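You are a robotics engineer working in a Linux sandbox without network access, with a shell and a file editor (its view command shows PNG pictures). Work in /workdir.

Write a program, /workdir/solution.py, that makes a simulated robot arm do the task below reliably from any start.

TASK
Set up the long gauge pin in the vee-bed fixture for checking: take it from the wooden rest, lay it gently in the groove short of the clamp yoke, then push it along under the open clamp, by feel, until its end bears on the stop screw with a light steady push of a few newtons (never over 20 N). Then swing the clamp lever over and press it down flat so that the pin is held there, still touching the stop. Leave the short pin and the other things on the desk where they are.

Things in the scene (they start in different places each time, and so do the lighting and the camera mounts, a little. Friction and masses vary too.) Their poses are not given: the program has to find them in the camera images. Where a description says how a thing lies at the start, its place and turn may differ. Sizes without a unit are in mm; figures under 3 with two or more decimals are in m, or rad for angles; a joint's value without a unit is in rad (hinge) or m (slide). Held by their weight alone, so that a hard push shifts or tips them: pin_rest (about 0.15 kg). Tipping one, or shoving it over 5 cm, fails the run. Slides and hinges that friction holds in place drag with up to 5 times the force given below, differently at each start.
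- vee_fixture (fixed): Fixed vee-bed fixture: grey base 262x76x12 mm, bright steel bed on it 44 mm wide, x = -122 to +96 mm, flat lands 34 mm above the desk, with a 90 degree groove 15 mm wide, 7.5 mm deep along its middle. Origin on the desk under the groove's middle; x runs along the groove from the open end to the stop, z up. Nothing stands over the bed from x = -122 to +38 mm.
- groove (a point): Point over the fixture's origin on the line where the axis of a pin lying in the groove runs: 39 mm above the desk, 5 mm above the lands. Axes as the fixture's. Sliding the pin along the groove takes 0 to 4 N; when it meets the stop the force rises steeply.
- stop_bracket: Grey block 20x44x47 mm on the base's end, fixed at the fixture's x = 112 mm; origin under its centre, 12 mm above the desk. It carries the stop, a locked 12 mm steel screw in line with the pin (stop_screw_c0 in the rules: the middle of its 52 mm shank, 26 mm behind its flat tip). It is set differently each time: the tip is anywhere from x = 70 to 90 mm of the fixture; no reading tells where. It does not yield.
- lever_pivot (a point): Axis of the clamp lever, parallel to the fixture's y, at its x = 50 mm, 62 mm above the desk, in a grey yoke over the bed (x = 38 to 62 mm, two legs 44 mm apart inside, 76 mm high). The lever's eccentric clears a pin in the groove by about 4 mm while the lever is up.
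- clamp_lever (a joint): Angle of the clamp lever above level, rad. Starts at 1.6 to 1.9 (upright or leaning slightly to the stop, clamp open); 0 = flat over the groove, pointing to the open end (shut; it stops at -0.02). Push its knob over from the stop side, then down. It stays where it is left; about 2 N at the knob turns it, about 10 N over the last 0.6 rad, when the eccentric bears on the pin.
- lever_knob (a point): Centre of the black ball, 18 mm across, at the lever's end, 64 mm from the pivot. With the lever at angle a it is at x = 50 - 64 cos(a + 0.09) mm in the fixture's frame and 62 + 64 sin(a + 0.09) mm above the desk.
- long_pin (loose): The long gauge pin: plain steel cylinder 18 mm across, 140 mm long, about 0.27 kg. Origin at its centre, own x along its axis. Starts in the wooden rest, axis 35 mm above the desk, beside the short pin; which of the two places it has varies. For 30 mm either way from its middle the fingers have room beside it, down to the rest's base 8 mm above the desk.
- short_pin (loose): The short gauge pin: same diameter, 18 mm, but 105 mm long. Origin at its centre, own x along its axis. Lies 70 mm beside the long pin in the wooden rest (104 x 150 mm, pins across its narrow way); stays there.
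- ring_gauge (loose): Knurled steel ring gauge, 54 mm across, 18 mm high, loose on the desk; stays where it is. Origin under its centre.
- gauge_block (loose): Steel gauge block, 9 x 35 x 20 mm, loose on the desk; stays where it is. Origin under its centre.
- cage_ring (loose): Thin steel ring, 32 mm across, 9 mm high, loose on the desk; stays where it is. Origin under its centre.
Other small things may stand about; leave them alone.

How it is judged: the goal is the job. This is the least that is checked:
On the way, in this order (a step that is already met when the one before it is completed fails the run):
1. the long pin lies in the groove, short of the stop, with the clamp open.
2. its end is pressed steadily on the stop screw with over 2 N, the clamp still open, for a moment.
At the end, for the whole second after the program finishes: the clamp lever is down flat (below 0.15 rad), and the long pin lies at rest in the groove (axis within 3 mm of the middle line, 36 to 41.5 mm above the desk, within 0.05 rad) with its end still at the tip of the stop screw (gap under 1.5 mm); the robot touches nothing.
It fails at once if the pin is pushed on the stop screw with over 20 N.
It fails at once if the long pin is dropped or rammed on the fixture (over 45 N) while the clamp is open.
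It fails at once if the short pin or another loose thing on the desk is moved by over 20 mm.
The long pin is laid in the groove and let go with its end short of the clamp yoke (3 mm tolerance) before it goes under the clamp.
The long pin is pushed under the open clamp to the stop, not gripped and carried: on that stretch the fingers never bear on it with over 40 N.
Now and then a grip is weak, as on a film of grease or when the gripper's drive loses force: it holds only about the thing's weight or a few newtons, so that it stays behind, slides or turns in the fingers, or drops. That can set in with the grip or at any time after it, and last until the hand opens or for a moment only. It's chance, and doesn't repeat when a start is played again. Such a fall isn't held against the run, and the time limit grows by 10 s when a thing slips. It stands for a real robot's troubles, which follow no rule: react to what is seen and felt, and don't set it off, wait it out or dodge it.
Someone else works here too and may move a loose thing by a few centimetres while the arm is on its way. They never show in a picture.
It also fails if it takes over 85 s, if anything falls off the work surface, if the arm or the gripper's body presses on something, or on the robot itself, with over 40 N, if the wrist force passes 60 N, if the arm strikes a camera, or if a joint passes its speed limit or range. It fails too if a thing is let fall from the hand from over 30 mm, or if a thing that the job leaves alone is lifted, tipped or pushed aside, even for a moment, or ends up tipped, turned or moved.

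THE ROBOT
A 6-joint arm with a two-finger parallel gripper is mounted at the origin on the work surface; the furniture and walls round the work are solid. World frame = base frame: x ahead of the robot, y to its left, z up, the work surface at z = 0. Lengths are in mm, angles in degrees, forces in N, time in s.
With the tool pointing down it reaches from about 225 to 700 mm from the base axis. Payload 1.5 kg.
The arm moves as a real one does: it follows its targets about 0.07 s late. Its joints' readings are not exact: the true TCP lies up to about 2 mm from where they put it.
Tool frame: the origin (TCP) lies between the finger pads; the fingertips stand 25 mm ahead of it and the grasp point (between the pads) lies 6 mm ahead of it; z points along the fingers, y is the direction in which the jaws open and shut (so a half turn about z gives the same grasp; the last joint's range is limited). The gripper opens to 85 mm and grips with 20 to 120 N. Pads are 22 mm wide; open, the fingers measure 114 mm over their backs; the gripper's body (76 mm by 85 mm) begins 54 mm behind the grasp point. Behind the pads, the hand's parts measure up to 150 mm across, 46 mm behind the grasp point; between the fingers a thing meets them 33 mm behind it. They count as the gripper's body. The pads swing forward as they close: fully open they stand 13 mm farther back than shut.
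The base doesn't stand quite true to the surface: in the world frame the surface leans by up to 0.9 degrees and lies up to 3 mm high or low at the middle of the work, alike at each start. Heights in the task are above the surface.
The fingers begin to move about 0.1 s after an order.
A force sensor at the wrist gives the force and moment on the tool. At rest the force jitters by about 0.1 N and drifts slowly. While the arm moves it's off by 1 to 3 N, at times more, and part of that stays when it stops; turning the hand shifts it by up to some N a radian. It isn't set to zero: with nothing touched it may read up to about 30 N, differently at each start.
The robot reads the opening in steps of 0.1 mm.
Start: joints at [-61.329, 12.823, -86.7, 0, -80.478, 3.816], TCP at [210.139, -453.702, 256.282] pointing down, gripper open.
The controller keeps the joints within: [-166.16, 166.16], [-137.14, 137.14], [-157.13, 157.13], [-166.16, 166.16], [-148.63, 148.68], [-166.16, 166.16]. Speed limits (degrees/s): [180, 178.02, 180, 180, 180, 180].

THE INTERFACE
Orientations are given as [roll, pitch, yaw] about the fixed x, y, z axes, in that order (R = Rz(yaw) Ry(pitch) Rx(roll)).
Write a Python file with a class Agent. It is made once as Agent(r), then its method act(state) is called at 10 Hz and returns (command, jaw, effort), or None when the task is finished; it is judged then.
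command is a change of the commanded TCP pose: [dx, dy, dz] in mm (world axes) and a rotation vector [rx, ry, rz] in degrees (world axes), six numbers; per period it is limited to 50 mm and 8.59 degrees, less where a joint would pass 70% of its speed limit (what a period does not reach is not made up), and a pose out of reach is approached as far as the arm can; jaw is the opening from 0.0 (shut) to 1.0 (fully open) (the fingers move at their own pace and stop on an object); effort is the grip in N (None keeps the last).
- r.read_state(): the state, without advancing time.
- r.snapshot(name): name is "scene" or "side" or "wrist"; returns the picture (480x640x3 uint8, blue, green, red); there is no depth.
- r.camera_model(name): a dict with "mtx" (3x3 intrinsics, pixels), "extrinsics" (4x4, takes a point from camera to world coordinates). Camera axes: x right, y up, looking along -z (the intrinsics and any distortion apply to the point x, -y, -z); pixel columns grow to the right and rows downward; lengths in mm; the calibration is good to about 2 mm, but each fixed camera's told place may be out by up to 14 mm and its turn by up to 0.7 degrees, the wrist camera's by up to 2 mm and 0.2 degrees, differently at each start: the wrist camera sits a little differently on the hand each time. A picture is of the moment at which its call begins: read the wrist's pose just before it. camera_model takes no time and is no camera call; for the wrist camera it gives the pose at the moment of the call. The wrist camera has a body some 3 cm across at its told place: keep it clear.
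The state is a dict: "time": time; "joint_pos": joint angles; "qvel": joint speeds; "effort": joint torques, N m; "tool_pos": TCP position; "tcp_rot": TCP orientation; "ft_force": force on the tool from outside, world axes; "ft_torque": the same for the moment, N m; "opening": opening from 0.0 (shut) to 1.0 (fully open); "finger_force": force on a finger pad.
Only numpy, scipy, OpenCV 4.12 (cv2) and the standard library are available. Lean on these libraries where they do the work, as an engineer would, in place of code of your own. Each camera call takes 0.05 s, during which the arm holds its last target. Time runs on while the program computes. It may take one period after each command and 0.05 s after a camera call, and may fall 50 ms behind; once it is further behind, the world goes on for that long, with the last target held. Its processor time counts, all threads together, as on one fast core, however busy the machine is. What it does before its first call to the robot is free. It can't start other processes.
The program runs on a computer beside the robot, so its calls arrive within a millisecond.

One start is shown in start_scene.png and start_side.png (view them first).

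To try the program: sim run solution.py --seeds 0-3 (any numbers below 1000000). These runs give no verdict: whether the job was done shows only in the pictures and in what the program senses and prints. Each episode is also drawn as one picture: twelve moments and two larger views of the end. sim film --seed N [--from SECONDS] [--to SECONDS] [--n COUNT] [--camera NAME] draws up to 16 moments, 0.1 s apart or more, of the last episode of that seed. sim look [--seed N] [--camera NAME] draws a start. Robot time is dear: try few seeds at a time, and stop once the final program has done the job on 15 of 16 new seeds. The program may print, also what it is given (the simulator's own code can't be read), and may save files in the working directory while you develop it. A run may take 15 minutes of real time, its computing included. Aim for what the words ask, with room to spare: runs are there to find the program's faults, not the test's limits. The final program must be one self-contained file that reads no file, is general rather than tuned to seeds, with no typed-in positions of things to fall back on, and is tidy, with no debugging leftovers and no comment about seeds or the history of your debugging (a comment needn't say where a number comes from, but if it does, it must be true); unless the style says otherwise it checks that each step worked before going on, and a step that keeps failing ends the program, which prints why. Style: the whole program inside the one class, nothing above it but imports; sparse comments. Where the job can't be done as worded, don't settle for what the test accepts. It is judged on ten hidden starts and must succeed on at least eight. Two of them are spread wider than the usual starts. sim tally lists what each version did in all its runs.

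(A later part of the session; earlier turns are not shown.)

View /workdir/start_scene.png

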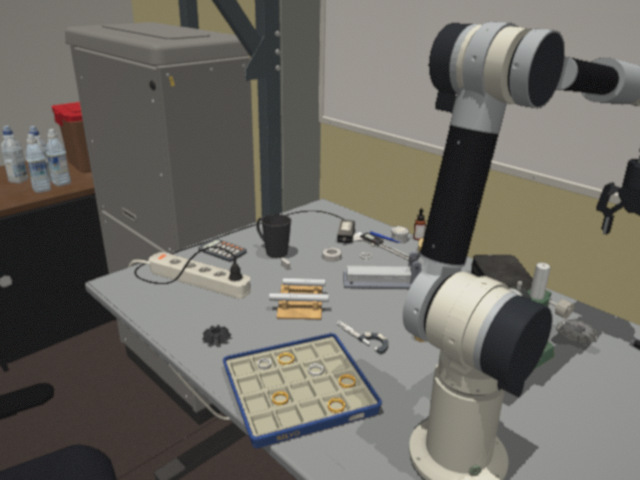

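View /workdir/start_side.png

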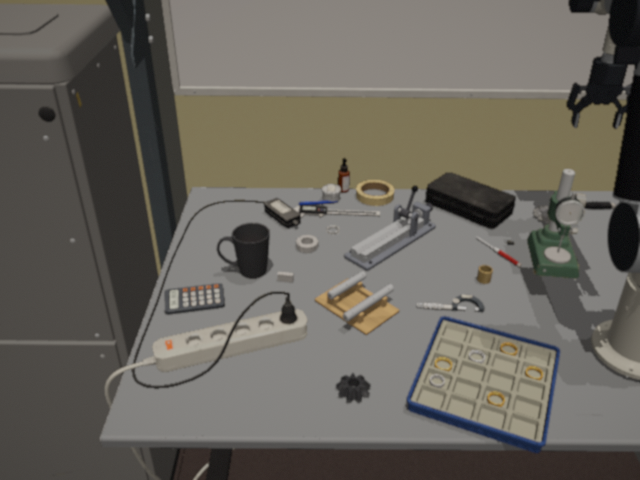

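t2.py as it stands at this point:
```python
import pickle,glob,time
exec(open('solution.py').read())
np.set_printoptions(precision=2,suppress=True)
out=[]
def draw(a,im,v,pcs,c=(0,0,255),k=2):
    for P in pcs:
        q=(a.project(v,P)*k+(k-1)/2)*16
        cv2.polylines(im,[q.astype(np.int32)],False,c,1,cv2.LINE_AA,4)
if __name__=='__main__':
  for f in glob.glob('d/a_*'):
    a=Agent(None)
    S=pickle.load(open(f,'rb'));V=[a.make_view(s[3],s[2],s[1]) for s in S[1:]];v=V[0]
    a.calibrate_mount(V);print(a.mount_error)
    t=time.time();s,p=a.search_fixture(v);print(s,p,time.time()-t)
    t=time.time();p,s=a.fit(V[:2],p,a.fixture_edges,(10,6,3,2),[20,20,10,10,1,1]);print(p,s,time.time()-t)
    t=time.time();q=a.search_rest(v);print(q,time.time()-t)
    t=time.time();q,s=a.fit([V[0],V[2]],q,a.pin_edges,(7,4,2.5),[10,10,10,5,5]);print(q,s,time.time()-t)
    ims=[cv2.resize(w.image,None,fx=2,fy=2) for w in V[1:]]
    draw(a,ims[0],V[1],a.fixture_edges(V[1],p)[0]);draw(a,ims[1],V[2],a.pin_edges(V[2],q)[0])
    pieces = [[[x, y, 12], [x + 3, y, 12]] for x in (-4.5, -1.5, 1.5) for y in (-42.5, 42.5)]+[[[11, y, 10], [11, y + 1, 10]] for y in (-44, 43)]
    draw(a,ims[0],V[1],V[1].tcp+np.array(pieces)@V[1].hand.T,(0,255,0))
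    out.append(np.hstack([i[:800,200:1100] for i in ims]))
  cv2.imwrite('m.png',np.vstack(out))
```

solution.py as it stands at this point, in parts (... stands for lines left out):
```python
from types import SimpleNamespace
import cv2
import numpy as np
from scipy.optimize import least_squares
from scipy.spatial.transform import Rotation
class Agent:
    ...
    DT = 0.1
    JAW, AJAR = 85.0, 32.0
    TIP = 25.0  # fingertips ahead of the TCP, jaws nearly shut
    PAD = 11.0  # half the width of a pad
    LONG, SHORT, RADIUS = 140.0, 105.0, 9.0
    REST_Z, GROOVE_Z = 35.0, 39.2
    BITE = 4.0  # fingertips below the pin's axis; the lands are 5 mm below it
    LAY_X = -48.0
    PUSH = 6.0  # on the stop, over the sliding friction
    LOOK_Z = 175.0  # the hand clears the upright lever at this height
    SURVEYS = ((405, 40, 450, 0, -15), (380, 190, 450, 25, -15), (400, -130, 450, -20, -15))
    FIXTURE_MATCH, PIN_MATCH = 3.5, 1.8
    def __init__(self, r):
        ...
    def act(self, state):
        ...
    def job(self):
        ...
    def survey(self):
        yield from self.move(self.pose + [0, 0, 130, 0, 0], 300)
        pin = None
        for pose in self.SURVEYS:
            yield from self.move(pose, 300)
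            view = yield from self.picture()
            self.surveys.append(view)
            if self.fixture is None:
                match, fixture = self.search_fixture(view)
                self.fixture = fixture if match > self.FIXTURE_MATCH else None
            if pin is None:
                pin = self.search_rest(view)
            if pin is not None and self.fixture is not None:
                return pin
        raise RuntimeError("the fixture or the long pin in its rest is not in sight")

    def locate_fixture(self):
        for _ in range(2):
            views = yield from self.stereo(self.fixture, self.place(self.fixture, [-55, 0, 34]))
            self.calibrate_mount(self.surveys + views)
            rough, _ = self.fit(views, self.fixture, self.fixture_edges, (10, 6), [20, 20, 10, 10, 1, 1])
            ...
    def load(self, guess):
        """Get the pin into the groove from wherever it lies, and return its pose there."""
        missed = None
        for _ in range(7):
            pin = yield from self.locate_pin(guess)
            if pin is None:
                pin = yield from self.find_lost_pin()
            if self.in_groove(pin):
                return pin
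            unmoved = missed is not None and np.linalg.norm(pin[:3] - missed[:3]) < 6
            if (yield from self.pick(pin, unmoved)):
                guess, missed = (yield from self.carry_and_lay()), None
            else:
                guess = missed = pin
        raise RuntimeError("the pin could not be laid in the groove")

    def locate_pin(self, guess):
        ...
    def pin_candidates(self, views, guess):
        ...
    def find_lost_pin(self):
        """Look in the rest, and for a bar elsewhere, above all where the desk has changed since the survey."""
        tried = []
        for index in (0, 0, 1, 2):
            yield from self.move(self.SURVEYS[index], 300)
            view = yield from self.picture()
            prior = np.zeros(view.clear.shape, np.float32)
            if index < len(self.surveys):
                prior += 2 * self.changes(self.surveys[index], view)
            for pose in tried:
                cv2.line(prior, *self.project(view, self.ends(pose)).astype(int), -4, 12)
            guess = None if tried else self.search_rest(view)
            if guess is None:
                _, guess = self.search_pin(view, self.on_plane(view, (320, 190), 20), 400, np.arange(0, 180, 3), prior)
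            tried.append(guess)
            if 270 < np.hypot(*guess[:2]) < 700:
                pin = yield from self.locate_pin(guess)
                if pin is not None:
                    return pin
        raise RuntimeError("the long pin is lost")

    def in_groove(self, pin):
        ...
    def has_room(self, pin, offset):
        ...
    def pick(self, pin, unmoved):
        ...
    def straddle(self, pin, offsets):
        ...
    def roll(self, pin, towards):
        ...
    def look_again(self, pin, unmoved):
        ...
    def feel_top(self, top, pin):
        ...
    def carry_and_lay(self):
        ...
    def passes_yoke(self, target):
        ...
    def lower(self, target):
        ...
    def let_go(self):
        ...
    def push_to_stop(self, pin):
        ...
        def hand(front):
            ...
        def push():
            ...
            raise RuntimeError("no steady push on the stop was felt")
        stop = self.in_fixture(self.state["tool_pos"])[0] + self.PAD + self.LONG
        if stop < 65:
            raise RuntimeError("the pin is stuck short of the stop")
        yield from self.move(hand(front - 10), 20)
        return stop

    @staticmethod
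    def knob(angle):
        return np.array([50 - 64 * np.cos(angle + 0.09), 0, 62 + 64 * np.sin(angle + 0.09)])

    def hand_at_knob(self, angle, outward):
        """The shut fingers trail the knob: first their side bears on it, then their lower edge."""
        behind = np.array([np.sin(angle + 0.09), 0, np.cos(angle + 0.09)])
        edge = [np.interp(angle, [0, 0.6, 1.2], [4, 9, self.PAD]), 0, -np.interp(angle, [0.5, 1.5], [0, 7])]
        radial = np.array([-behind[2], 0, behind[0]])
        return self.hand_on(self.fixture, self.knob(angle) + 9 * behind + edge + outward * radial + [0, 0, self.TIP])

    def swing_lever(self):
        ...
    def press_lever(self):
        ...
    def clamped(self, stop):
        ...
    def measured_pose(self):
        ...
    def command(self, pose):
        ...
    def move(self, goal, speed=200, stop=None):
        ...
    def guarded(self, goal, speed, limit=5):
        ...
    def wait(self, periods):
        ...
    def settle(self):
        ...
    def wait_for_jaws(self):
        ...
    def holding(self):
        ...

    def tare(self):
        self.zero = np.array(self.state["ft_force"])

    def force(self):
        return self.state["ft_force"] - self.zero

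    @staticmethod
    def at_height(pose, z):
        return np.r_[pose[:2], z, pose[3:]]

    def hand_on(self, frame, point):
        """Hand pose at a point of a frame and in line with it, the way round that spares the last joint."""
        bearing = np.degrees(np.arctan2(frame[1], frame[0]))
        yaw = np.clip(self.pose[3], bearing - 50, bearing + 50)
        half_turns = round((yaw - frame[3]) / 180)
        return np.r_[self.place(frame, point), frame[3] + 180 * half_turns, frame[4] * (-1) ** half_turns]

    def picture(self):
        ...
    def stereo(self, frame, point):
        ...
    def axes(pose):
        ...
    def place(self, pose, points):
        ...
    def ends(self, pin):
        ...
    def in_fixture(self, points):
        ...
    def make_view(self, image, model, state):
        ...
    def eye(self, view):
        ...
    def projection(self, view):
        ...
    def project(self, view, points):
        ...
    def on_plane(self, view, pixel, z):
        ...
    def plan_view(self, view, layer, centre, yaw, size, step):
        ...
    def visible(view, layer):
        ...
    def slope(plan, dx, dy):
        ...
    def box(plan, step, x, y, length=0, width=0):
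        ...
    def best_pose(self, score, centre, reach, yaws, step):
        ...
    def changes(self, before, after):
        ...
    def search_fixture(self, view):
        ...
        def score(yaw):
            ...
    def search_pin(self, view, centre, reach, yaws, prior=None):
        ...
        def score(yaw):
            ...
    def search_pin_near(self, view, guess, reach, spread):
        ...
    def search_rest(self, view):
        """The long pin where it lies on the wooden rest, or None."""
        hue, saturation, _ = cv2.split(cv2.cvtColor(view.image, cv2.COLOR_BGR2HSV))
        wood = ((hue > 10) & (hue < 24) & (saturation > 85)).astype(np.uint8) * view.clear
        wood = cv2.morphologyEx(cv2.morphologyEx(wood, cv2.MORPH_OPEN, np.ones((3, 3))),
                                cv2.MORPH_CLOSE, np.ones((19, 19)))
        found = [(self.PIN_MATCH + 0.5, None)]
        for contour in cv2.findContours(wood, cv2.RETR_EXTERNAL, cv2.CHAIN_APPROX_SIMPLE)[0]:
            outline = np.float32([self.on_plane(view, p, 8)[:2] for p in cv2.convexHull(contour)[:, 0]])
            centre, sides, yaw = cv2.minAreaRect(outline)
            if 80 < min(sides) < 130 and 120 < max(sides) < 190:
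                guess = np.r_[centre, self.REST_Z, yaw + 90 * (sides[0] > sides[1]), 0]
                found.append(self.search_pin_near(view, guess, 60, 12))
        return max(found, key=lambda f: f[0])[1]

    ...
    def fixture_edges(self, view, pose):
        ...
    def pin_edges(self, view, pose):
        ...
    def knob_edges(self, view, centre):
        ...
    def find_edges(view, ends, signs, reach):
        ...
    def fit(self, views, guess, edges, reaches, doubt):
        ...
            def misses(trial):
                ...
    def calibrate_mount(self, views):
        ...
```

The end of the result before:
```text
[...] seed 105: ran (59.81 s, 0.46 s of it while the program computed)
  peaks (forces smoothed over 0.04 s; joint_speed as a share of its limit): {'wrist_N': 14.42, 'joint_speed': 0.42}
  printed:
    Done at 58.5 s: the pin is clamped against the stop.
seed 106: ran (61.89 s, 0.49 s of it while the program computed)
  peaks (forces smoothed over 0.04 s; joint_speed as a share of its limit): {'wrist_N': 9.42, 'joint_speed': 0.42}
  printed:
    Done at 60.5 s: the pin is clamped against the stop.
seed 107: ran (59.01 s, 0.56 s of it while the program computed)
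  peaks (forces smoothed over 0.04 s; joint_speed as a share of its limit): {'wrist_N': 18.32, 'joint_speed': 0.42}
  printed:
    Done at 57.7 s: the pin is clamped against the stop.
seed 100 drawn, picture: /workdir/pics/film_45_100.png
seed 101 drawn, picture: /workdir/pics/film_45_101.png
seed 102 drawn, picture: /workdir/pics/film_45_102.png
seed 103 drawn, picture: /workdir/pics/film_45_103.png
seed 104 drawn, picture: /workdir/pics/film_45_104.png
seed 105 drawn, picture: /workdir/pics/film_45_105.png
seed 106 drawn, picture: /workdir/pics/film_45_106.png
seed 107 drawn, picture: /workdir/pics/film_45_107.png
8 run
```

```bash
cd /workdir; sim run solution.py --seeds 108-115 | grep -v drawn; python3 -c "
import cv2,numpy as np,glob
I=[cv2.imread(sorted(glob.glob(f'pics/film_*_{s}.png'))[-1])[675:1125,170:520] for s in range(100,116)]
I+=[I[0]*0]*2
cv2.imwrite('m.png',np.vstack([np.hstack(I[k:k+6]) for k in (0,6,12)]))
I=[cv2.imread(sorted(glob.glob(f'pics/film_*_{s}.png'))[-1])[800:1075,760:1110] for s in range(100,116)]
cv2.imwrite('m2.png',np.vstack([np.hstack(I[k:k+4]) for k in (0,4,8,12)]))"
```

View /workdir/m.png

View /workdir/m2.png

```text
seed 108: ran (60.11 s, 0.46 s of it while the program computed)
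  peaks (forces smoothed over 0.04 s; joint_speed as a share of its limit): {'wrist_N': 19.91, 'joint_speed': 0.51}
  printed:
    Done at 58.8 s: the pin is clamped against the stop.
seed 109: ran (56.17 s, 0.42 s of it while the program computed)
  peaks (forces smoothed over 0.04 s; joint_speed as a share of its limit): {'wrist_N': 11.96, 'joint_speed': 0.56}
  printed:
    Done at 54.8 s: the pin is clamped against the stop.
seed 110: ran (56.98 s, 0.63 s of it while the program computed)
  peaks (forces smoothed over 0.04 s; joint_speed as a share of its limit): {'wrist_N': 13.18, 'joint_speed': 0.43}
  printed:
    Done at 55.6 s: the pin is clamped against the stop.
seed 111: ran (60.48 s, 1.23 s of it while the program computed)
  peaks (forces smoothed over 0.04 s; joint_speed as a share of its limit): {'wrist_N': 13.66, 'joint_speed': 0.48}
  printed:
    Done at 59.1 s: the pin is clamped against the stop.
seed 112: ran (58.46 s, 0.41 s of it while the program computed)
  peaks (forces smoothed over 0.04 s; joint_speed as a share of its limit): {'wrist_N': 15.97, 'joint_speed': 0.47}
  printed:
    Done at 57.1 s: the pin is clamped against the stop.
seed 113: ran (58.16 s, 0.91 s of it while the program computed)
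  peaks (forces smoothed over 0.04 s; joint_speed as a share of its limit): {'wrist_N': 12.62, 'joint_speed': 0.42}
  printed:
    Done at 56.8 s: the pin is clamped against the stop.
seed 114: ran (6.67 s, 0.32 s of it while the program computed)
  peaks (forces smoothed over 0.04 s; joint_speed as a share of its limit): {'wrist_N': 2.32, 'joint_speed': 0.42}
  printed:
    Giving up at 5.3 s: the fixture or the long pin in its rest is not in sight
seed 115: ran (58.54 s, 0.64 s of it while the program computed)
  peaks (forces smoothed over 0.04 s; joint_speed as a share of its limit): {'wrist_N': 21.99, 'joint_speed': 0.42}
  printed:
    No clean grasp: looking for the pin again.
    Done at 57.2 s: the pin is clamped against the stop.
8 run
```

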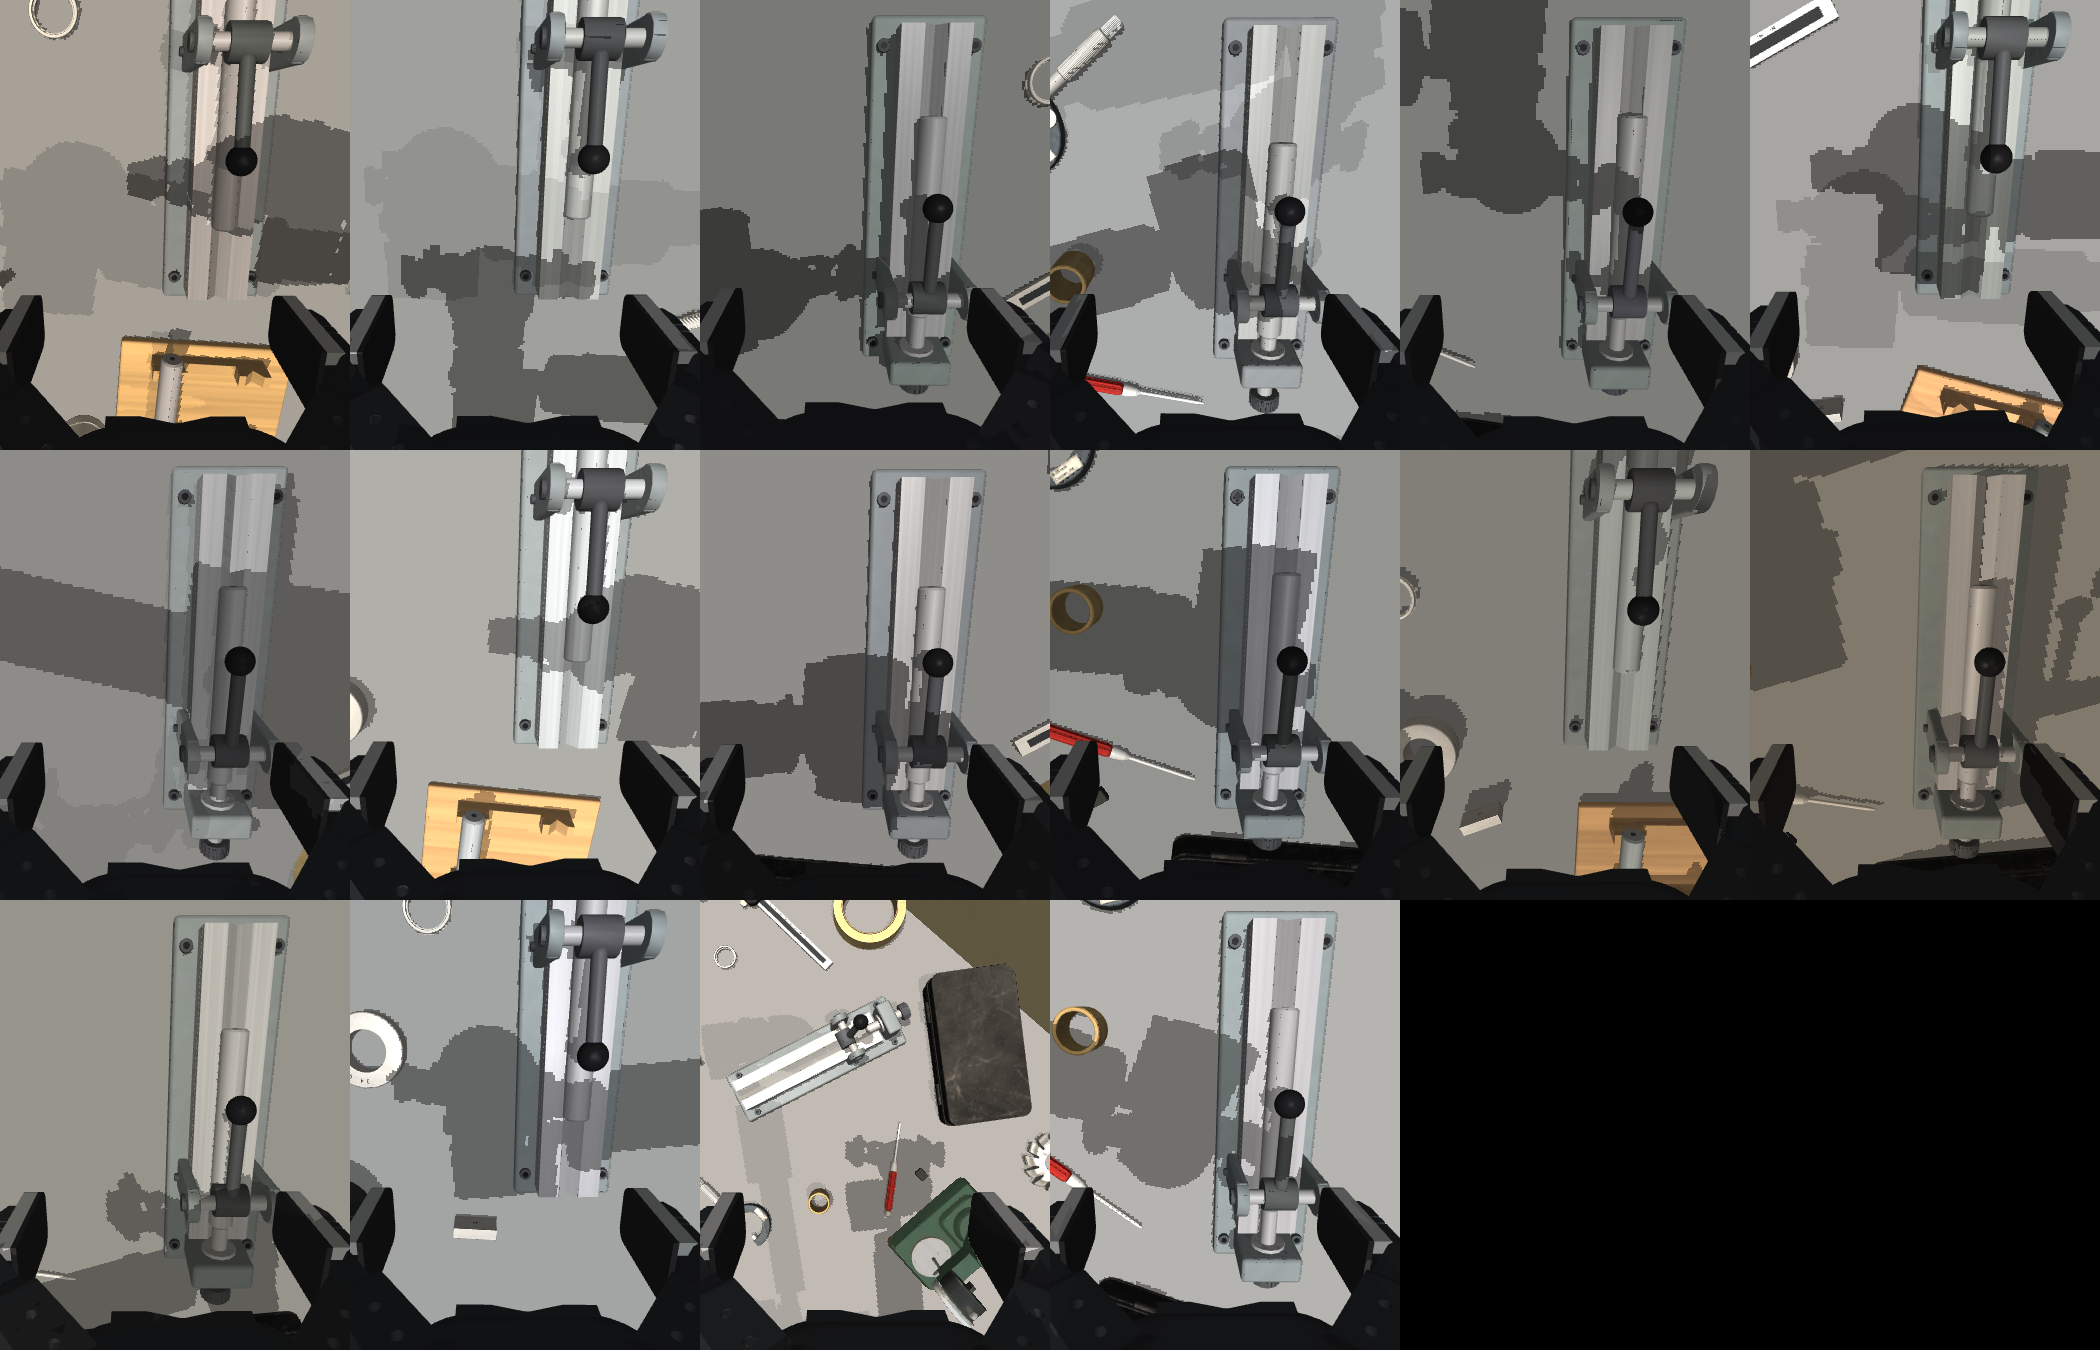

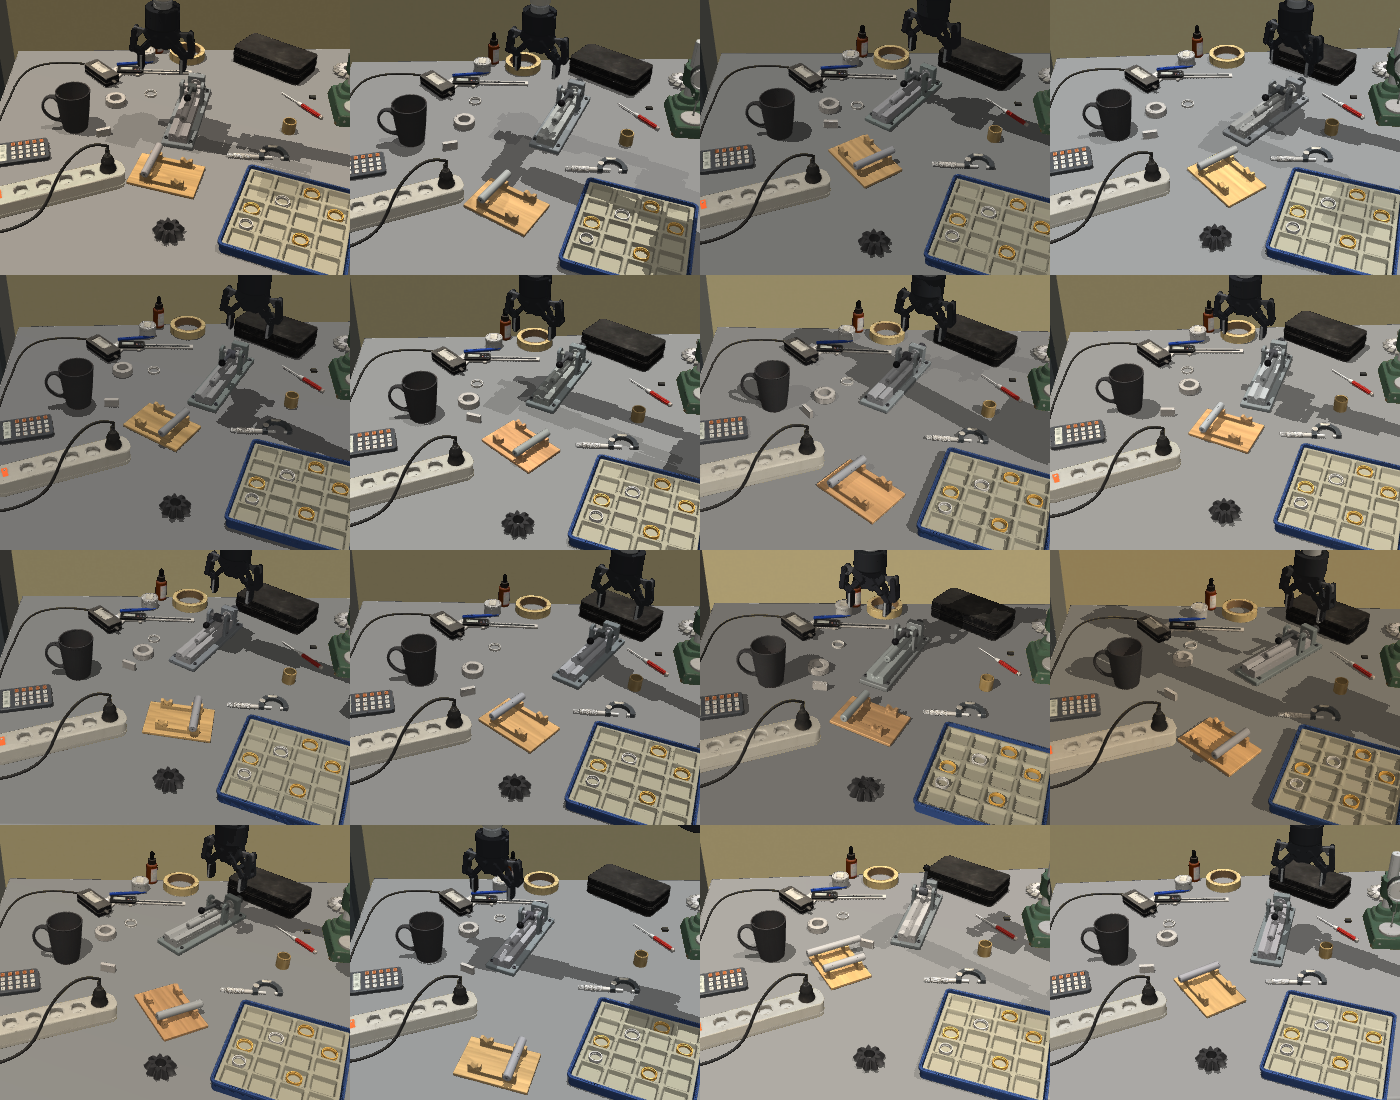

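```bash
cd /workdir; cp solution.py v1.py; cat > x6.py <<'E'
class Agent(Agent):
    def push_to_stop(s,pin):
        raise RuntimeError('stop')
        yield
    def feel_top(s,*a):
        raise RuntimeError('stop')
        yield
E
cat solution.py x2.py x6.py > dev.py; for s in 111 114 115; do sim run dev.py --seeds $s | grep -v "picture"; done
```

```text
seed 111: ran (11.03 s, 0.43 s of it while the program computed)
  peaks (forces smoothed over 0.04 s; joint_speed as a share of its limit): {'wrist_N': 2.32, 'joint_speed': 0.48}
  printed:
    tag 8817
      0.0-  2.6 survey -> [517.72 237.79  35.    75.48   0.  ] [-347.75  -97.23   35.  ]
      2.6-  5.8 locate_fixture -> None 
      5.8-  8.7 locate_pin -> [517.81 231.36  32.06  75.35  -0.  ] [-342.05  -95.36   33.05]
         fit 1 [518.35 231.53  32.06  75.26  -0.  ] 0.91
      9.3-  9.6 look_again -> [518.35 231.53  32.06  75.26  -0.  ] [-342.37  -94.89   33.05]
    Giving up at 9.6 s: stop
1 run
seed 114: ran (6.61 s, 0.16 s of it while the program computed)
  peaks (forces smoothed over 0.04 s; joint_speed as a share of its limit): {'wrist_N': 2.32, 'joint_speed': 0.42}
  printed:
    tag 9735
    Giving up at 5.2 s: the fixture or the long pin in its rest is not in sight
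1 run
seed 115: ran (15.74 s, 0.49 s of it while the program computed)
  peaks (forces smoothed over 0.04 s; joint_speed as a share of its limit): {'wrist_N': 2.32, 'joint_speed': 0.42}
  printed:
    tag 8021
      0.0-  2.6 survey -> [497.71 194.24  35.    57.42   0.  ] [-285.98   86.78   35.  ]
      2.6-  5.7 locate_fixture -> None 
      5.7-  9.3 locate_pin -> [498.84 196.48  32.75  57.08   0.  ] [-290.95   89.     33.37]
         fit 1 [499.28 196.19  32.75  57.03   0.  ] 0.91
     10.0- 10.3 look_again -> None 
    No clean grasp: looking for the pin again.
      9.3- 11.2 pick -> False 
     11.2- 13.4 locate_pin -> [499.49 197.45  32.66  57.04  -0.  ] [-291.78   89.83   33.28]
         fit 1 [499.93 197.16  32.66  56.99   0.  ] 0.91
     14.0- 14.3 look_again -> [499.93 197.16  32.66  56.99   0.  ] [-291.41   90.21   33.28]
    Giving up at 14.3 s: stop
1 run
```

```bash
cd /workdir; cat > t11.py <<'E'
from t2 import *
I=[]
for f in sorted(glob.glob('d/r_[0-9]*')):
    D=pickle.load(open(f,'rb'));a=Agent(None);v=a.make_view(*D['shots'][0])
    g=a.search_rest(v);desk=np.median(v.tones[v.clear>0],0)
    if g is None: print(f,'NONE',desk,a.search_fixture(v)[0]);continue
    m,p=a.search_pin_near(v,g,5,3);q=a.project(v,np.linspace(*a.ends(p),20)[2:-2]).astype(int)
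    w=a.project(v,a.place(p,[[0,18,-27],[0,-18,-27]])).astype(int)
    print(f,round(m,2),'desk',desk,'pin',v.tones[q[:,1],q[:,0],1].mean().round(2),'wood',v.tones[w[:,1],w[:,0],1],cv2.cvtColor(v.image,cv2.COLOR_BGR2HSV)[w[:,1],w[:,0]].ravel())
for t,k in ((9735,0),(9735,1),(8817,0),(8817,3),(8021,3),(8021,5)): I.append(pickle.load(open(f'd/r_{t}.pkl','rb'))['shots'][k][0])
cv2.imwrite('m.png',np.vstack([np.hstack(I[:3]),np.hstack(I[3:])]))
E
python3 t11.py
```

View /workdir/m.png

```text
d/r_10213.pkl 3.1 desk [4.84 0.01] pin -0.0 wood [0.48 0.48] [ 17 107  86  17 107  88]
d/r_10226.pkl 3.84 desk [ 4.86 -0.02] pin -0.02 wood [0.42 0.42] [ 20  91 154  19  92 155]
d/r_10382.pkl 3.53 desk [ 4.88 -0.01] pin -0.01 wood [0.47 0.51] [ 20  99 165  19 107 159]
d/r_6980.pkl 3.85 desk [ 4.81 -0.04] pin -0.03 wood [0.33 0.38] [ 27  77 152  25  84 152]
d/r_7026.pkl 4.02 desk [ 4.87 -0.01] pin -0.01 wood [0.5  0.49] [ 19 106 171  19 104 171]
d/r_7522.pkl 3.42 desk [4.9  0.08] pin 0.05 wood [0.55 0.55] [ 19 112 187  19 112 185]
d/r_7844.pkl 3.23 desk [ 4.9  -0.01] pin -0.01 wood [0.55 0.5 ] [ 16 115 129  17 103 188]
d/r_8021.pkl 3.67 desk [ 4.89 -0.02] pin -0.04 wood [0.48 0.4 ] [ 20 100 163  24  86 163]
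d/r_8434.pkl 3.08 desk [4.84 0.04] pin -0.01 wood [0.57 0.57] [ 18 115 177  18 115 173]
d/r_8767.pkl 3.47 desk [ 4.86 -0.02] pin -0.02 wood [0.5 0.5] [ 17 107 138  17 104 165]
d/r_8817.pkl 2.45 desk [4.95 0.08] pin 0.06 wood [0.54 0.53] [ 18 111 202  18 108 206]
d/r_9037.pkl 3.33 desk [ 4.95 -0.04] pin -0.04 wood [0.46 0.45] [ 18  98 171  18  96 172]
d/r_9469.pkl 3.9 desk [4.99 0.04] pin 0.02 wood [0.57 0.47] [ 17 117 120  22  98 170]
d/r_9656.pkl 3.94 desk [4.94 0.08] pin -0.03 wood [0.44 0.41] [ 23  95 172  25  90 172]
d/r_9735.pkl NONE [4.97 0.01] 6.210262298583984
d/r_9742.pkl 3.3 desk [ 4.94 -0.03] pin -0.03 wood [0.48 0.47] [ 18 102 183  19 100 183]
```

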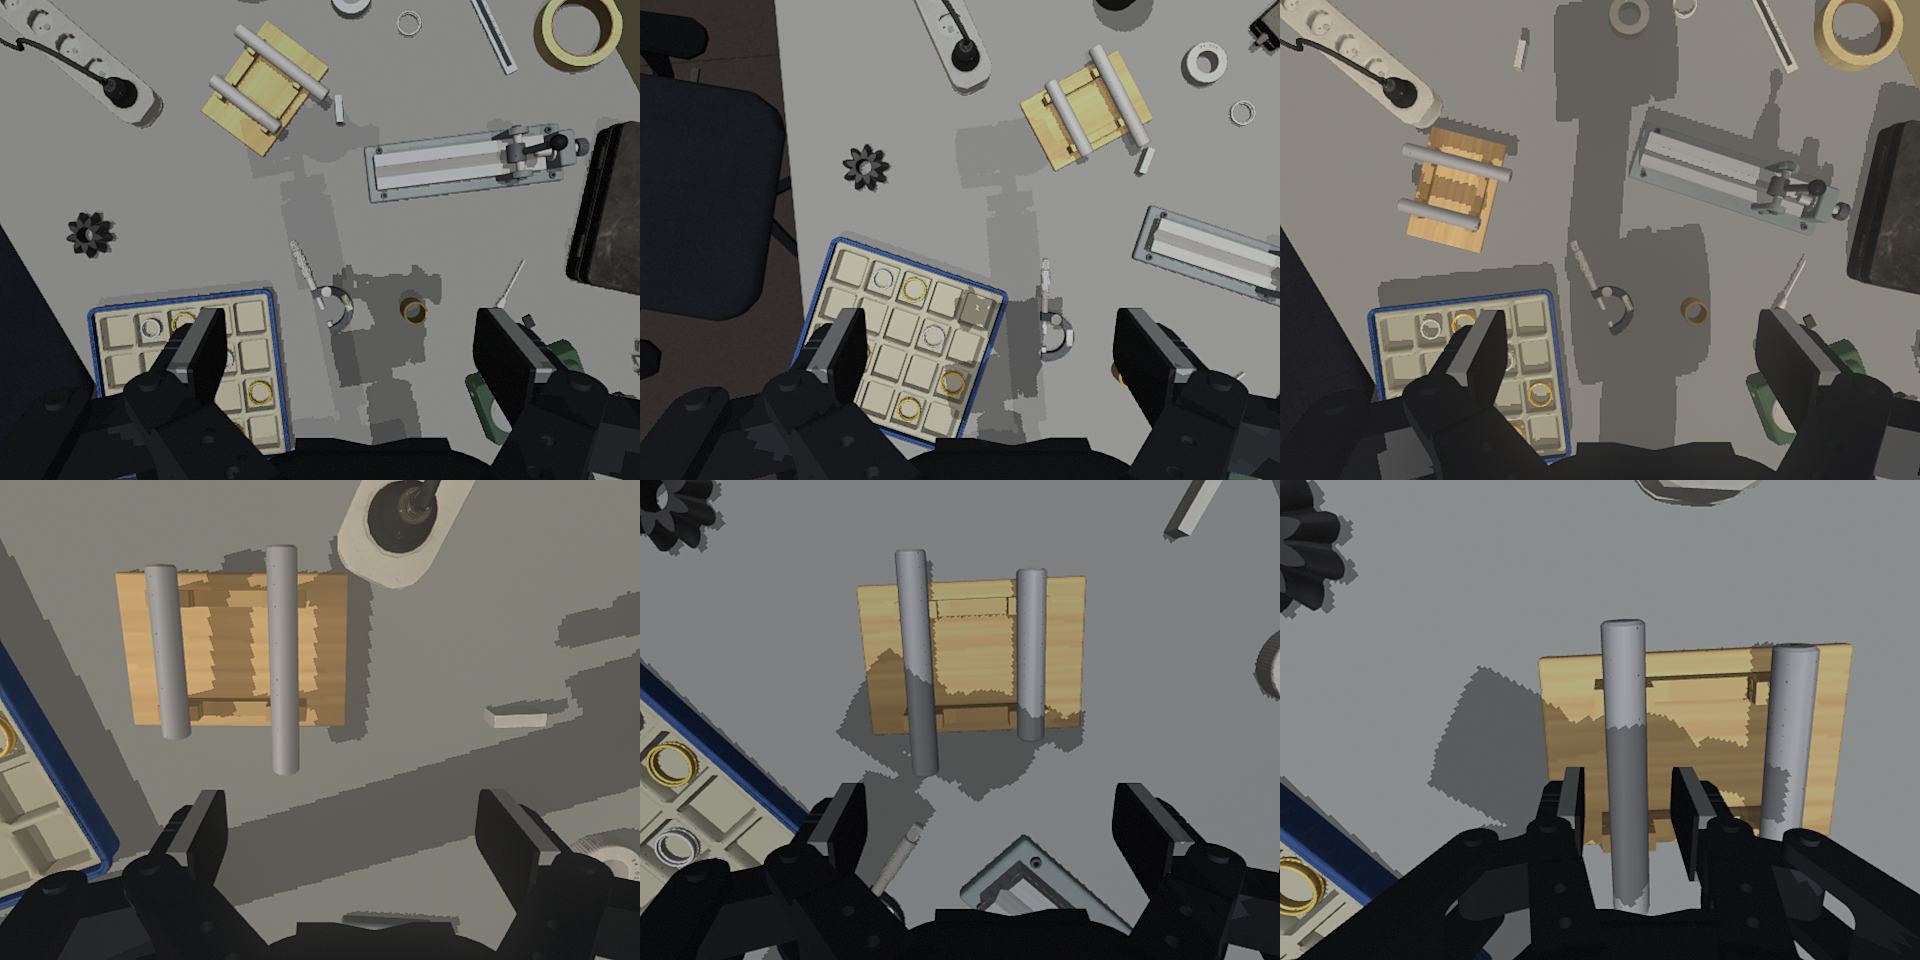

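```bash
cd /workdir; python3 - <<'E'
s=open('solution.py').read()
def sub(a,b,new):
    global s
    i=s.index(a); j=s.index(b,i); s=s[:i]+new+s[j:]
def rep(a,b):
    global s
    assert a in s,a
    s=s.replace(a,b)
sub("        hue, saturation, _ =","        wood = cv2.morphologyEx(cv2",'''        warmth = view.tones[..., 1]
        wood = (warmth > np.median(warmth[view.clear > 0]) + 0.27).astype(np.uint8) * view.clear
''')
rep("found = [(self.PIN_MATCH + 0.5, None)]","found = [(self.PIN_MATCH + 0.2, None)]")
rep('''                return pin
        raise RuntimeError("the fixture or the long pin in its rest is not in sight")
''','''                return pin
        if self.fixture is None:
            raise RuntimeError("the fixture is not in sight")
        # The rest was not made out, so take the likeliest bar anywhere; it is checked from close by.
        found = [self.search_pin(view, self.on_plane(view, (320, 190), self.REST_Z), 400, np.arange(0, 180, 3))
                 for view in self.surveys[:2]]
        return max((f for f in found if self.in_reach(f[1])), key=lambda f: f[0], default=(0, None))[1]
''')
rep("            pin = yield from self.locate_pin(guess)\n            if pin is None:\n","            pin = None if guess is None else (yield from self.locate_pin(guess))\n            if pin is None:\n")
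rep("if 270 < np.hypot(*guess[:2]) < 700:","if self.in_reach(guess):")
rep('''    @staticmethod
    def at_height''','''    @staticmethod
    def in_reach(pose):
        return 270 < np.hypot(*pose[:2]) < 720

    @staticmethod
    def at_height''')
open('solution.py','w').write(s)
E
cat > t12.py <<'E'
from t2 import *
for f in sorted(glob.glob('d/r_[0-9]*')):
    D=pickle.load(open(f,'rb'));a=Agent(None);im,m,st=D['shots'][0];v=a.make_view(im,m,st)
    g=a.search_rest(v);r=[]
    for gain in ((.6,.6,.6),(1.4,1.4,1.4),(.93,1,1.07),(1.07,1,.93)):
        w=a.make_view((im*np.array(gain)).clip(0,255).astype(np.uint8),m,st);h=a.search_rest(w)
        r.append(None if h is None else round(np.linalg.norm(h[:2]-g[:2])))
    s,h=a.search_pin(v,a.on_plane(v,(320,190),35),400,np.arange(0,180,3))
    print(f,g,r,'global',round(s,2),round(np.linalg.norm(h[:2]-g[:2])))
E
python3 t12.py
```

```text
d/r_10213.pkl [495.38 243.72  35.    96.81   0.  ] [0, 0, 0, 0] global 3.07 1
d/r_10226.pkl [574.53  94.38  35.    59.56   0.  ] [0, 0, 0, 0] global 3.56 1
d/r_10382.pkl [573.29 103.67  35.    76.73   0.  ] [0, 0, 0, 0] global 2.88 1
d/r_6980.pkl [416.23 240.34  35.   105.06   0.  ] [0, 0, 0, 0] global 3.65 1
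d/r_7026.pkl [501.36 194.05  35.    93.28   0.  ] [0, 0, 0, 0] global 3.99 0
d/r_7522.pkl [608.92  94.48  35.    70.77   0.  ] [0, 0, 0, 0] global 3.36 236
d/r_7844.pkl [503.24 243.53  35.    72.43   0.  ] [0, 0, 0, 0] global 3.34 1
d/r_8021.pkl [497.83 194.57  35.    57.42   0.  ] [2, 0, 0, 0] global 3.71 1
d/r_8434.pkl [548.09 196.42  35.   106.53   0.  ] [0, 0, 0, 0] global 2.9 502
d/r_8767.pkl [410.19 315.71  35.    95.19   0.  ] [1, 0, 0, 0] global 3.42 1
d/r_8817.pkl [517.76 237.76  35.    75.5    0.  ] [0, 0, None, 0] global 2.49 1
d/r_9037.pkl [625.64 111.72  35.    65.63   0.  ] [0, 0, 0, 1] global 3.14 1
d/r_9469.pkl [442.15 192.56  35.    40.76   0.  ] [0, 1, 1, 0] global 3.23 2
d/r_9656.pkl [488.15 177.44  35.    62.58   0.  ] [0, 0, 0, 0] global 3.87 1
d/r_9735.pkl [648.74 100.52  35.    53.24   0.  ] [0, 0, 0, 0] global 3.15 1
d/r_9742.pkl [511.52 300.46  35.    74.61   0.  ] [0, 0, 0, 0] global 3.25 1
```

```bash
cd /workdir; awk 'length>120' solution.py; sim run solution.py --seeds 200-207 | grep -v "drawn\|printed"
```

```text
seed 200: ran (61.48 s, 0.53 s of it while the program computed)
  peaks (forces smoothed over 0.04 s; joint_speed as a share of its limit): {'wrist_N': 14.92, 'joint_speed': 0.57}
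    Done at 60.1 s: the pin is clamped against the stop.
seed 201: ran (60.41 s, 0.76 s of it while the program computed)
  peaks (forces smoothed over 0.04 s; joint_speed as a share of its limit): {'wrist_N': 15.38, 'joint_speed': 0.45}
    Done at 59.1 s: the pin is clamped against the stop.
seed 202: ran (53.28 s, 0.53 s of it while the program computed)
  peaks (forces smoothed over 0.04 s; joint_speed as a share of its limit): {'wrist_N': 15.92, 'joint_speed': 0.43}
    Done at 51.9 s: the pin is clamped against the stop.
seed 203: ran (58.13 s, 1.48 s of it while the program computed)
  peaks (forces smoothed over 0.04 s; joint_speed as a share of its limit): {'wrist_N': 15.63, 'joint_speed': 0.45}
    Done at 56.8 s: the pin is clamped against the stop.
seed 204: ran (63.55 s, 0.45 s of it while the program computed)
  peaks (forces smoothed over 0.04 s; joint_speed as a share of its limit): {'wrist_N': 18.72, 'joint_speed': 0.54}
    No clean grasp: looking for the pin again.
    Done at 62.2 s: the pin is clamped against the stop.
seed 205: ran (56.74 s, 0.49 s of it while the program computed)
  peaks (forces smoothed over 0.04 s; joint_speed as a share of its limit): {'wrist_N': 12.35, 'joint_speed': 0.56}
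    Done at 55.4 s: the pin is clamped against the stop.
seed 206: ran (58.24 s, 0.79 s of it while the program computed)
  peaks (forces smoothed over 0.04 s; joint_speed as a share of its limit): {'wrist_N': 12.66, 'joint_speed': 0.43}
    Done at 56.9 s: the pin is clamped against the stop.
seed 207: ran (60.08 s, 1.53 s of it while the program computed)
  peaks (forces smoothed over 0.04 s; joint_speed as a share of its limit): {'wrist_N': 18.65, 'joint_speed': 0.42}
    Done at 58.7 s: the pin is clamped against the stop.
8 run
```

```bash
cd /workdir; sim run solution.py --seeds 208-215 | grep -v "drawn\|printed"; python3 -c "
import cv2,numpy as np,glob
I=[cv2.imread(sorted(glob.glob(f'pics/film_*_{s}.png'))[-1]) for s in range(200,216)]
I=[np.hstack([i[675:1075,290:480],cv2.resize(i[800:1075,780:1080],(310,400))]) for i in I]
cv2.imwrite('m.png',np.vstack([np.hstack(I[k:k+4]) for k in (0,4,8,12)]))"; sim tally | tail -30
```

View /workdir/m.png

```text
seed 208: ran (57.92 s, 0.67 s of it while the program computed)
  peaks (forces smoothed over 0.04 s; joint_speed as a share of its limit): {'wrist_N': 14.33, 'joint_speed': 0.43}
    Done at 56.6 s: the pin is clamped against the stop.
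seed 209: ran (61.74 s, 0.49 s of it while the program computed)
  peaks (forces smoothed over 0.04 s; joint_speed as a share of its limit): {'wrist_N': 20.93, 'joint_speed': 0.5}
    Done at 60.4 s: the pin is clamped against the stop.
seed 210: ran (59.63 s, 0.58 s of it while the program computed)
  peaks (forces smoothed over 0.04 s; joint_speed as a share of its limit): {'wrist_N': 23.35, 'joint_speed': 0.44}
    Done at 58.3 s: the pin is clamped against the stop.
seed 211: ran (59.7 s, 0.85 s of it while the program computed)
  peaks (forces smoothed over 0.04 s; joint_speed as a share of its limit): {'wrist_N': 16.62, 'joint_speed': 0.44}
    Done at 58.4 s: the pin is clamped against the stop.
seed 212: ran (59.28 s, 0.63 s of it while the program computed)
  peaks (forces smoothed over 0.04 s; joint_speed as a share of its limit): {'wrist_N': 13.73, 'joint_speed': 0.42}
    Done at 57.9 s: the pin is clamped against the stop.
seed 213: ran (54.99 s, 0.44 s of it while the program computed)
  peaks (forces smoothed over 0.04 s; joint_speed as a share of its limit): {'wrist_N': 12.09, 'joint_speed': 0.42}
    Done at 53.6 s: the pin is clamped against the stop.
seed 214: ran (60.17 s, 0.52 s of it while the program computed)
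  peaks (forces smoothed over 0.04 s; joint_speed as a share of its limit): {'wrist_N': 17.39, 'joint_speed': 0.44}
    Done at 58.8 s: the pin is clamped against the stop.
seed 215: ran (57.04 s, 1.19 s of it while the program computed)
  peaks (forces smoothed over 0.04 s; joint_speed as a share of its limit): {'wrist_N': 14.52, 'joint_speed': 0.42}
    Done at 55.7 s: the pin is clamped against the stop.
8 run
versions 1-4: 9 runs
version 5, dev.py: 1 runs, on seeds 5; peak wrist force 10 N, highest fall 0 mm, largest shift of a thing to be left alone 0 mm
version 6, dev.py: 2 runs, on seeds 5-6; peak wrist force 16 N, highest fall 0 mm, largest shift of a thing to be left alone 1 mm
version 7, dev.py: 4 runs, on seeds 7-10; peak wrist force 57 N, highest fall 0 mm, largest shift of a thing to be left alone 1 mm
version 8, dev.py: 4 runs, on seeds 7-10; peak wrist force 14 N, highest fall 26 mm, largest shift of a thing to be left alone 8 mm
version 9, dev.py: 4 runs, on seeds 7-10; peak wrist force 14 N, highest fall 21 mm, largest shift of a thing to be left alone 3 mm
version 10, dev.py: 3 runs, on seeds 7-8,10; peak wrist force 26 N, highest fall 13 mm, largest shift of a thing to be left alone 6 mm
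version 11, dev.py: 2 runs, on seeds 7,10; peak wrist force 62 N, highest fall 3 mm, largest shift of a thing to be left alone 15 mm
version 12, dev.py: 6 runs, on seeds 11-16; peak wrist force 36 N, highest fall 0 mm, largest shift of a thing to be left alone 1 mm
version 13, dev.py: 2 runs, on seeds 11,17; peak wrist force 18 N, highest fall 0 mm, largest shift of a thing to be left alone 0 mm
version 14, solution.py: 16 runs, on seeds 100-115; peak wrist force 22 N, highest fall 0 mm, largest shift of a thing to be left alone 1 mm
version 15, dev.py: 3 runs, on seeds 111,114-115; peak wrist force 2 N, highest fall 0 mm, largest shift of a thing to be left alone 0 mm
version 16, solution.py as it stands: 16 runs, on seeds 200-215; peak wrist force 23 N, highest fall 0 mm, largest shift of a thing to be left alone 1 mm
```

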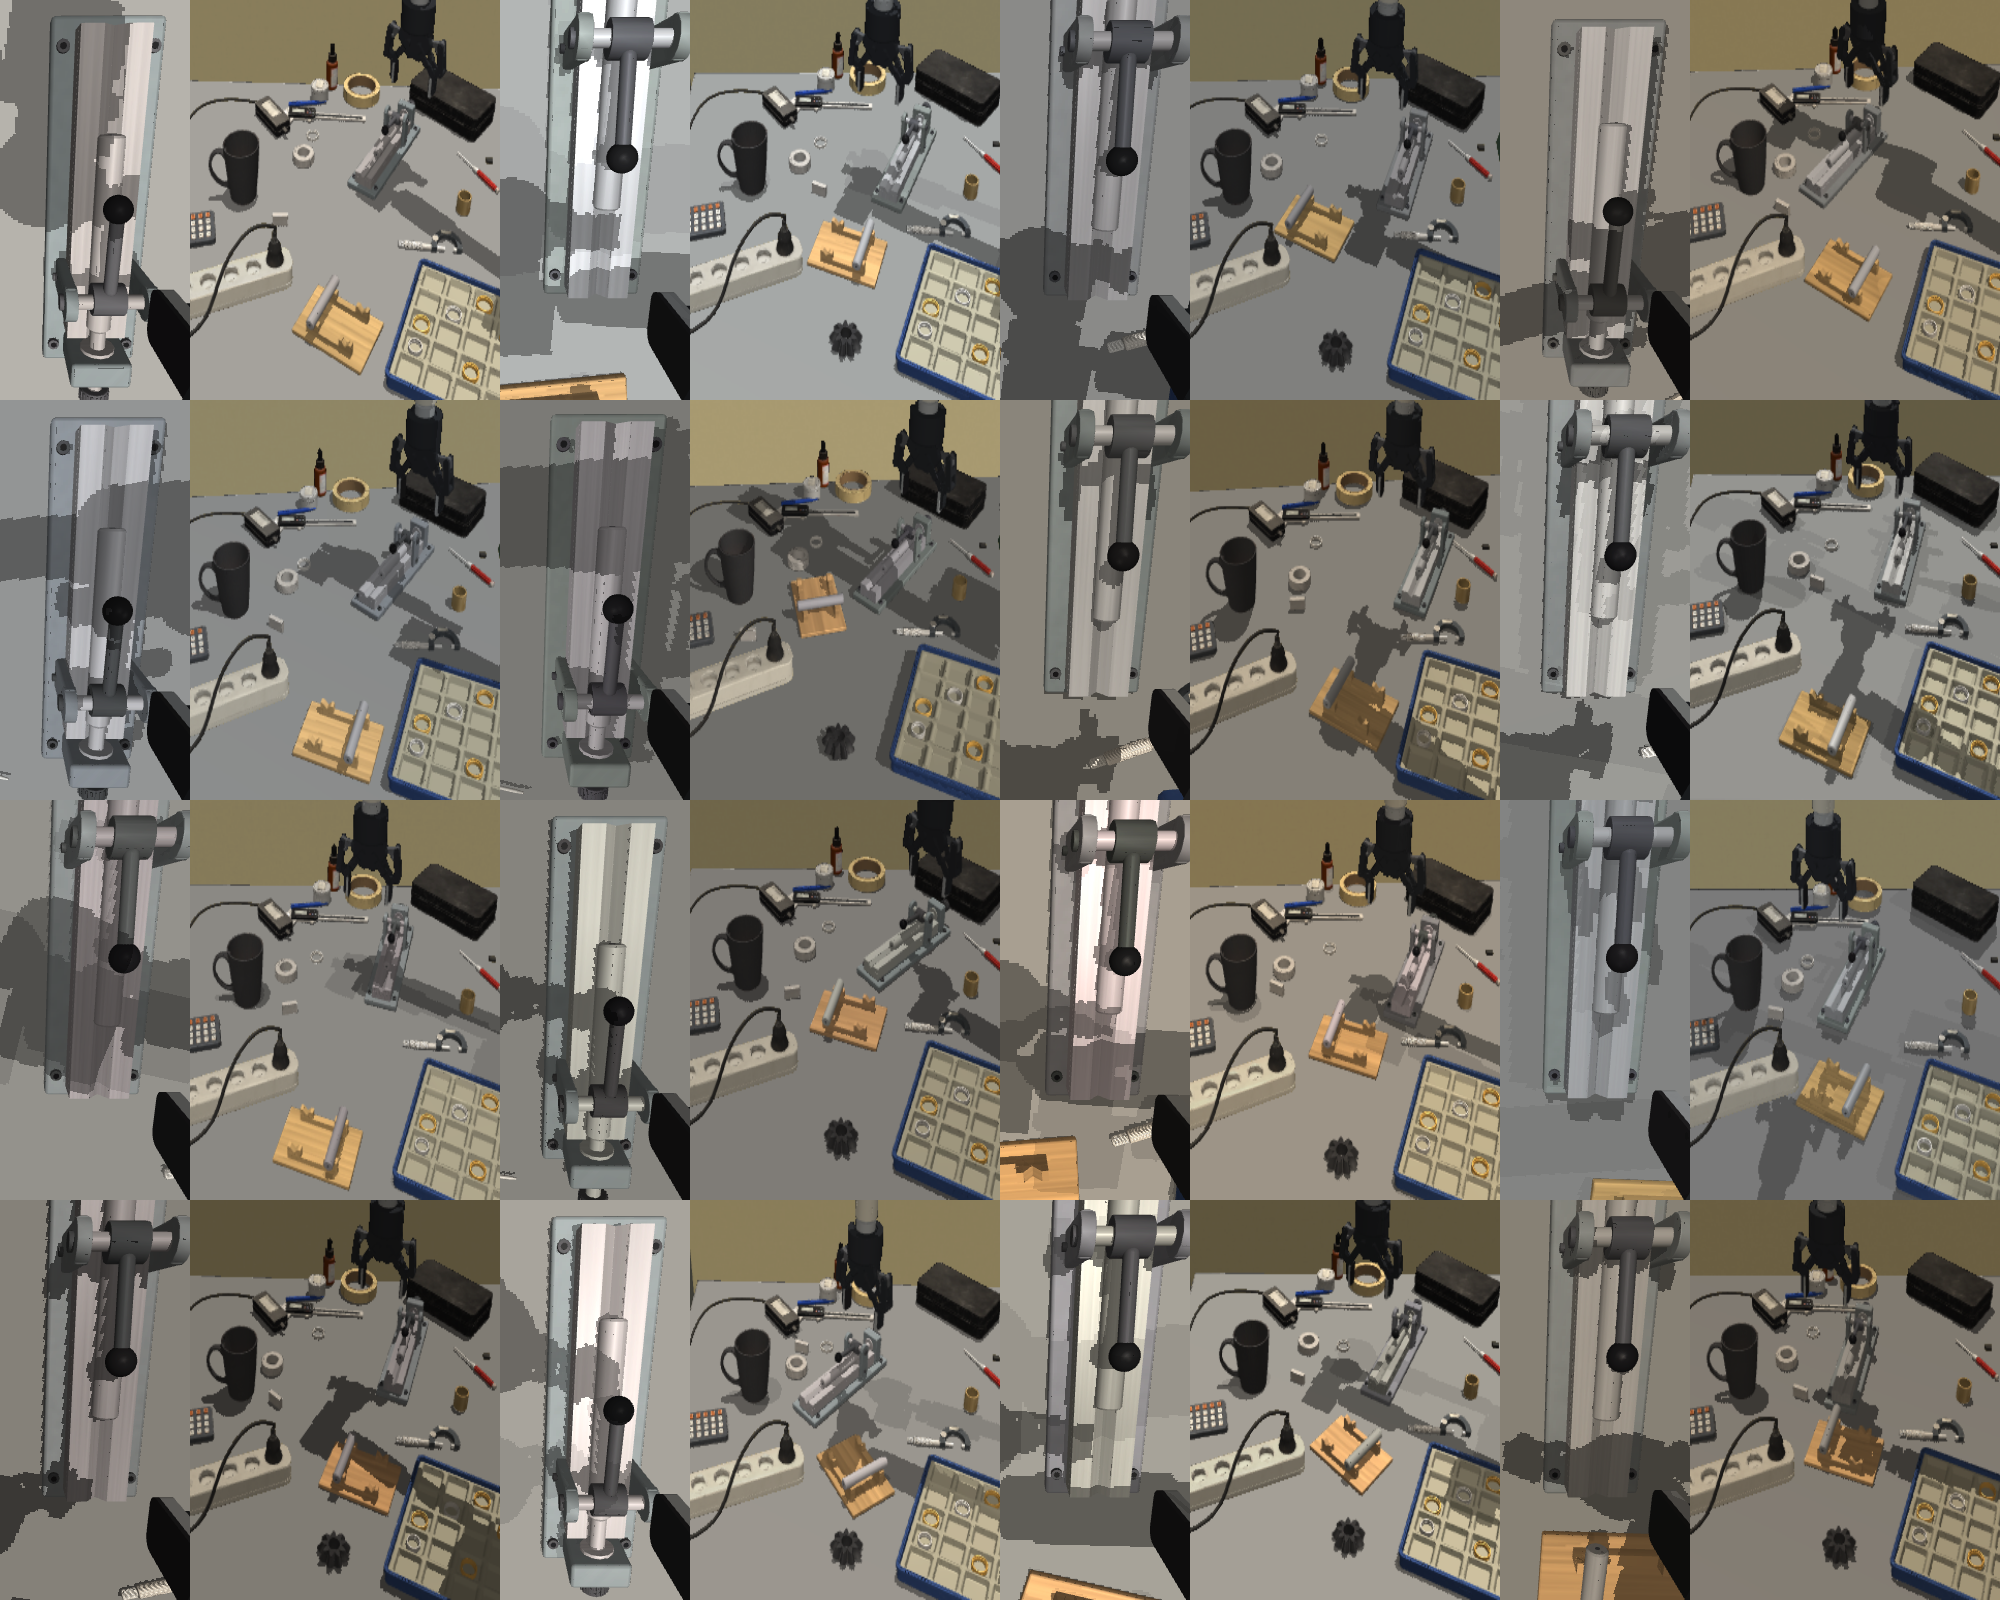

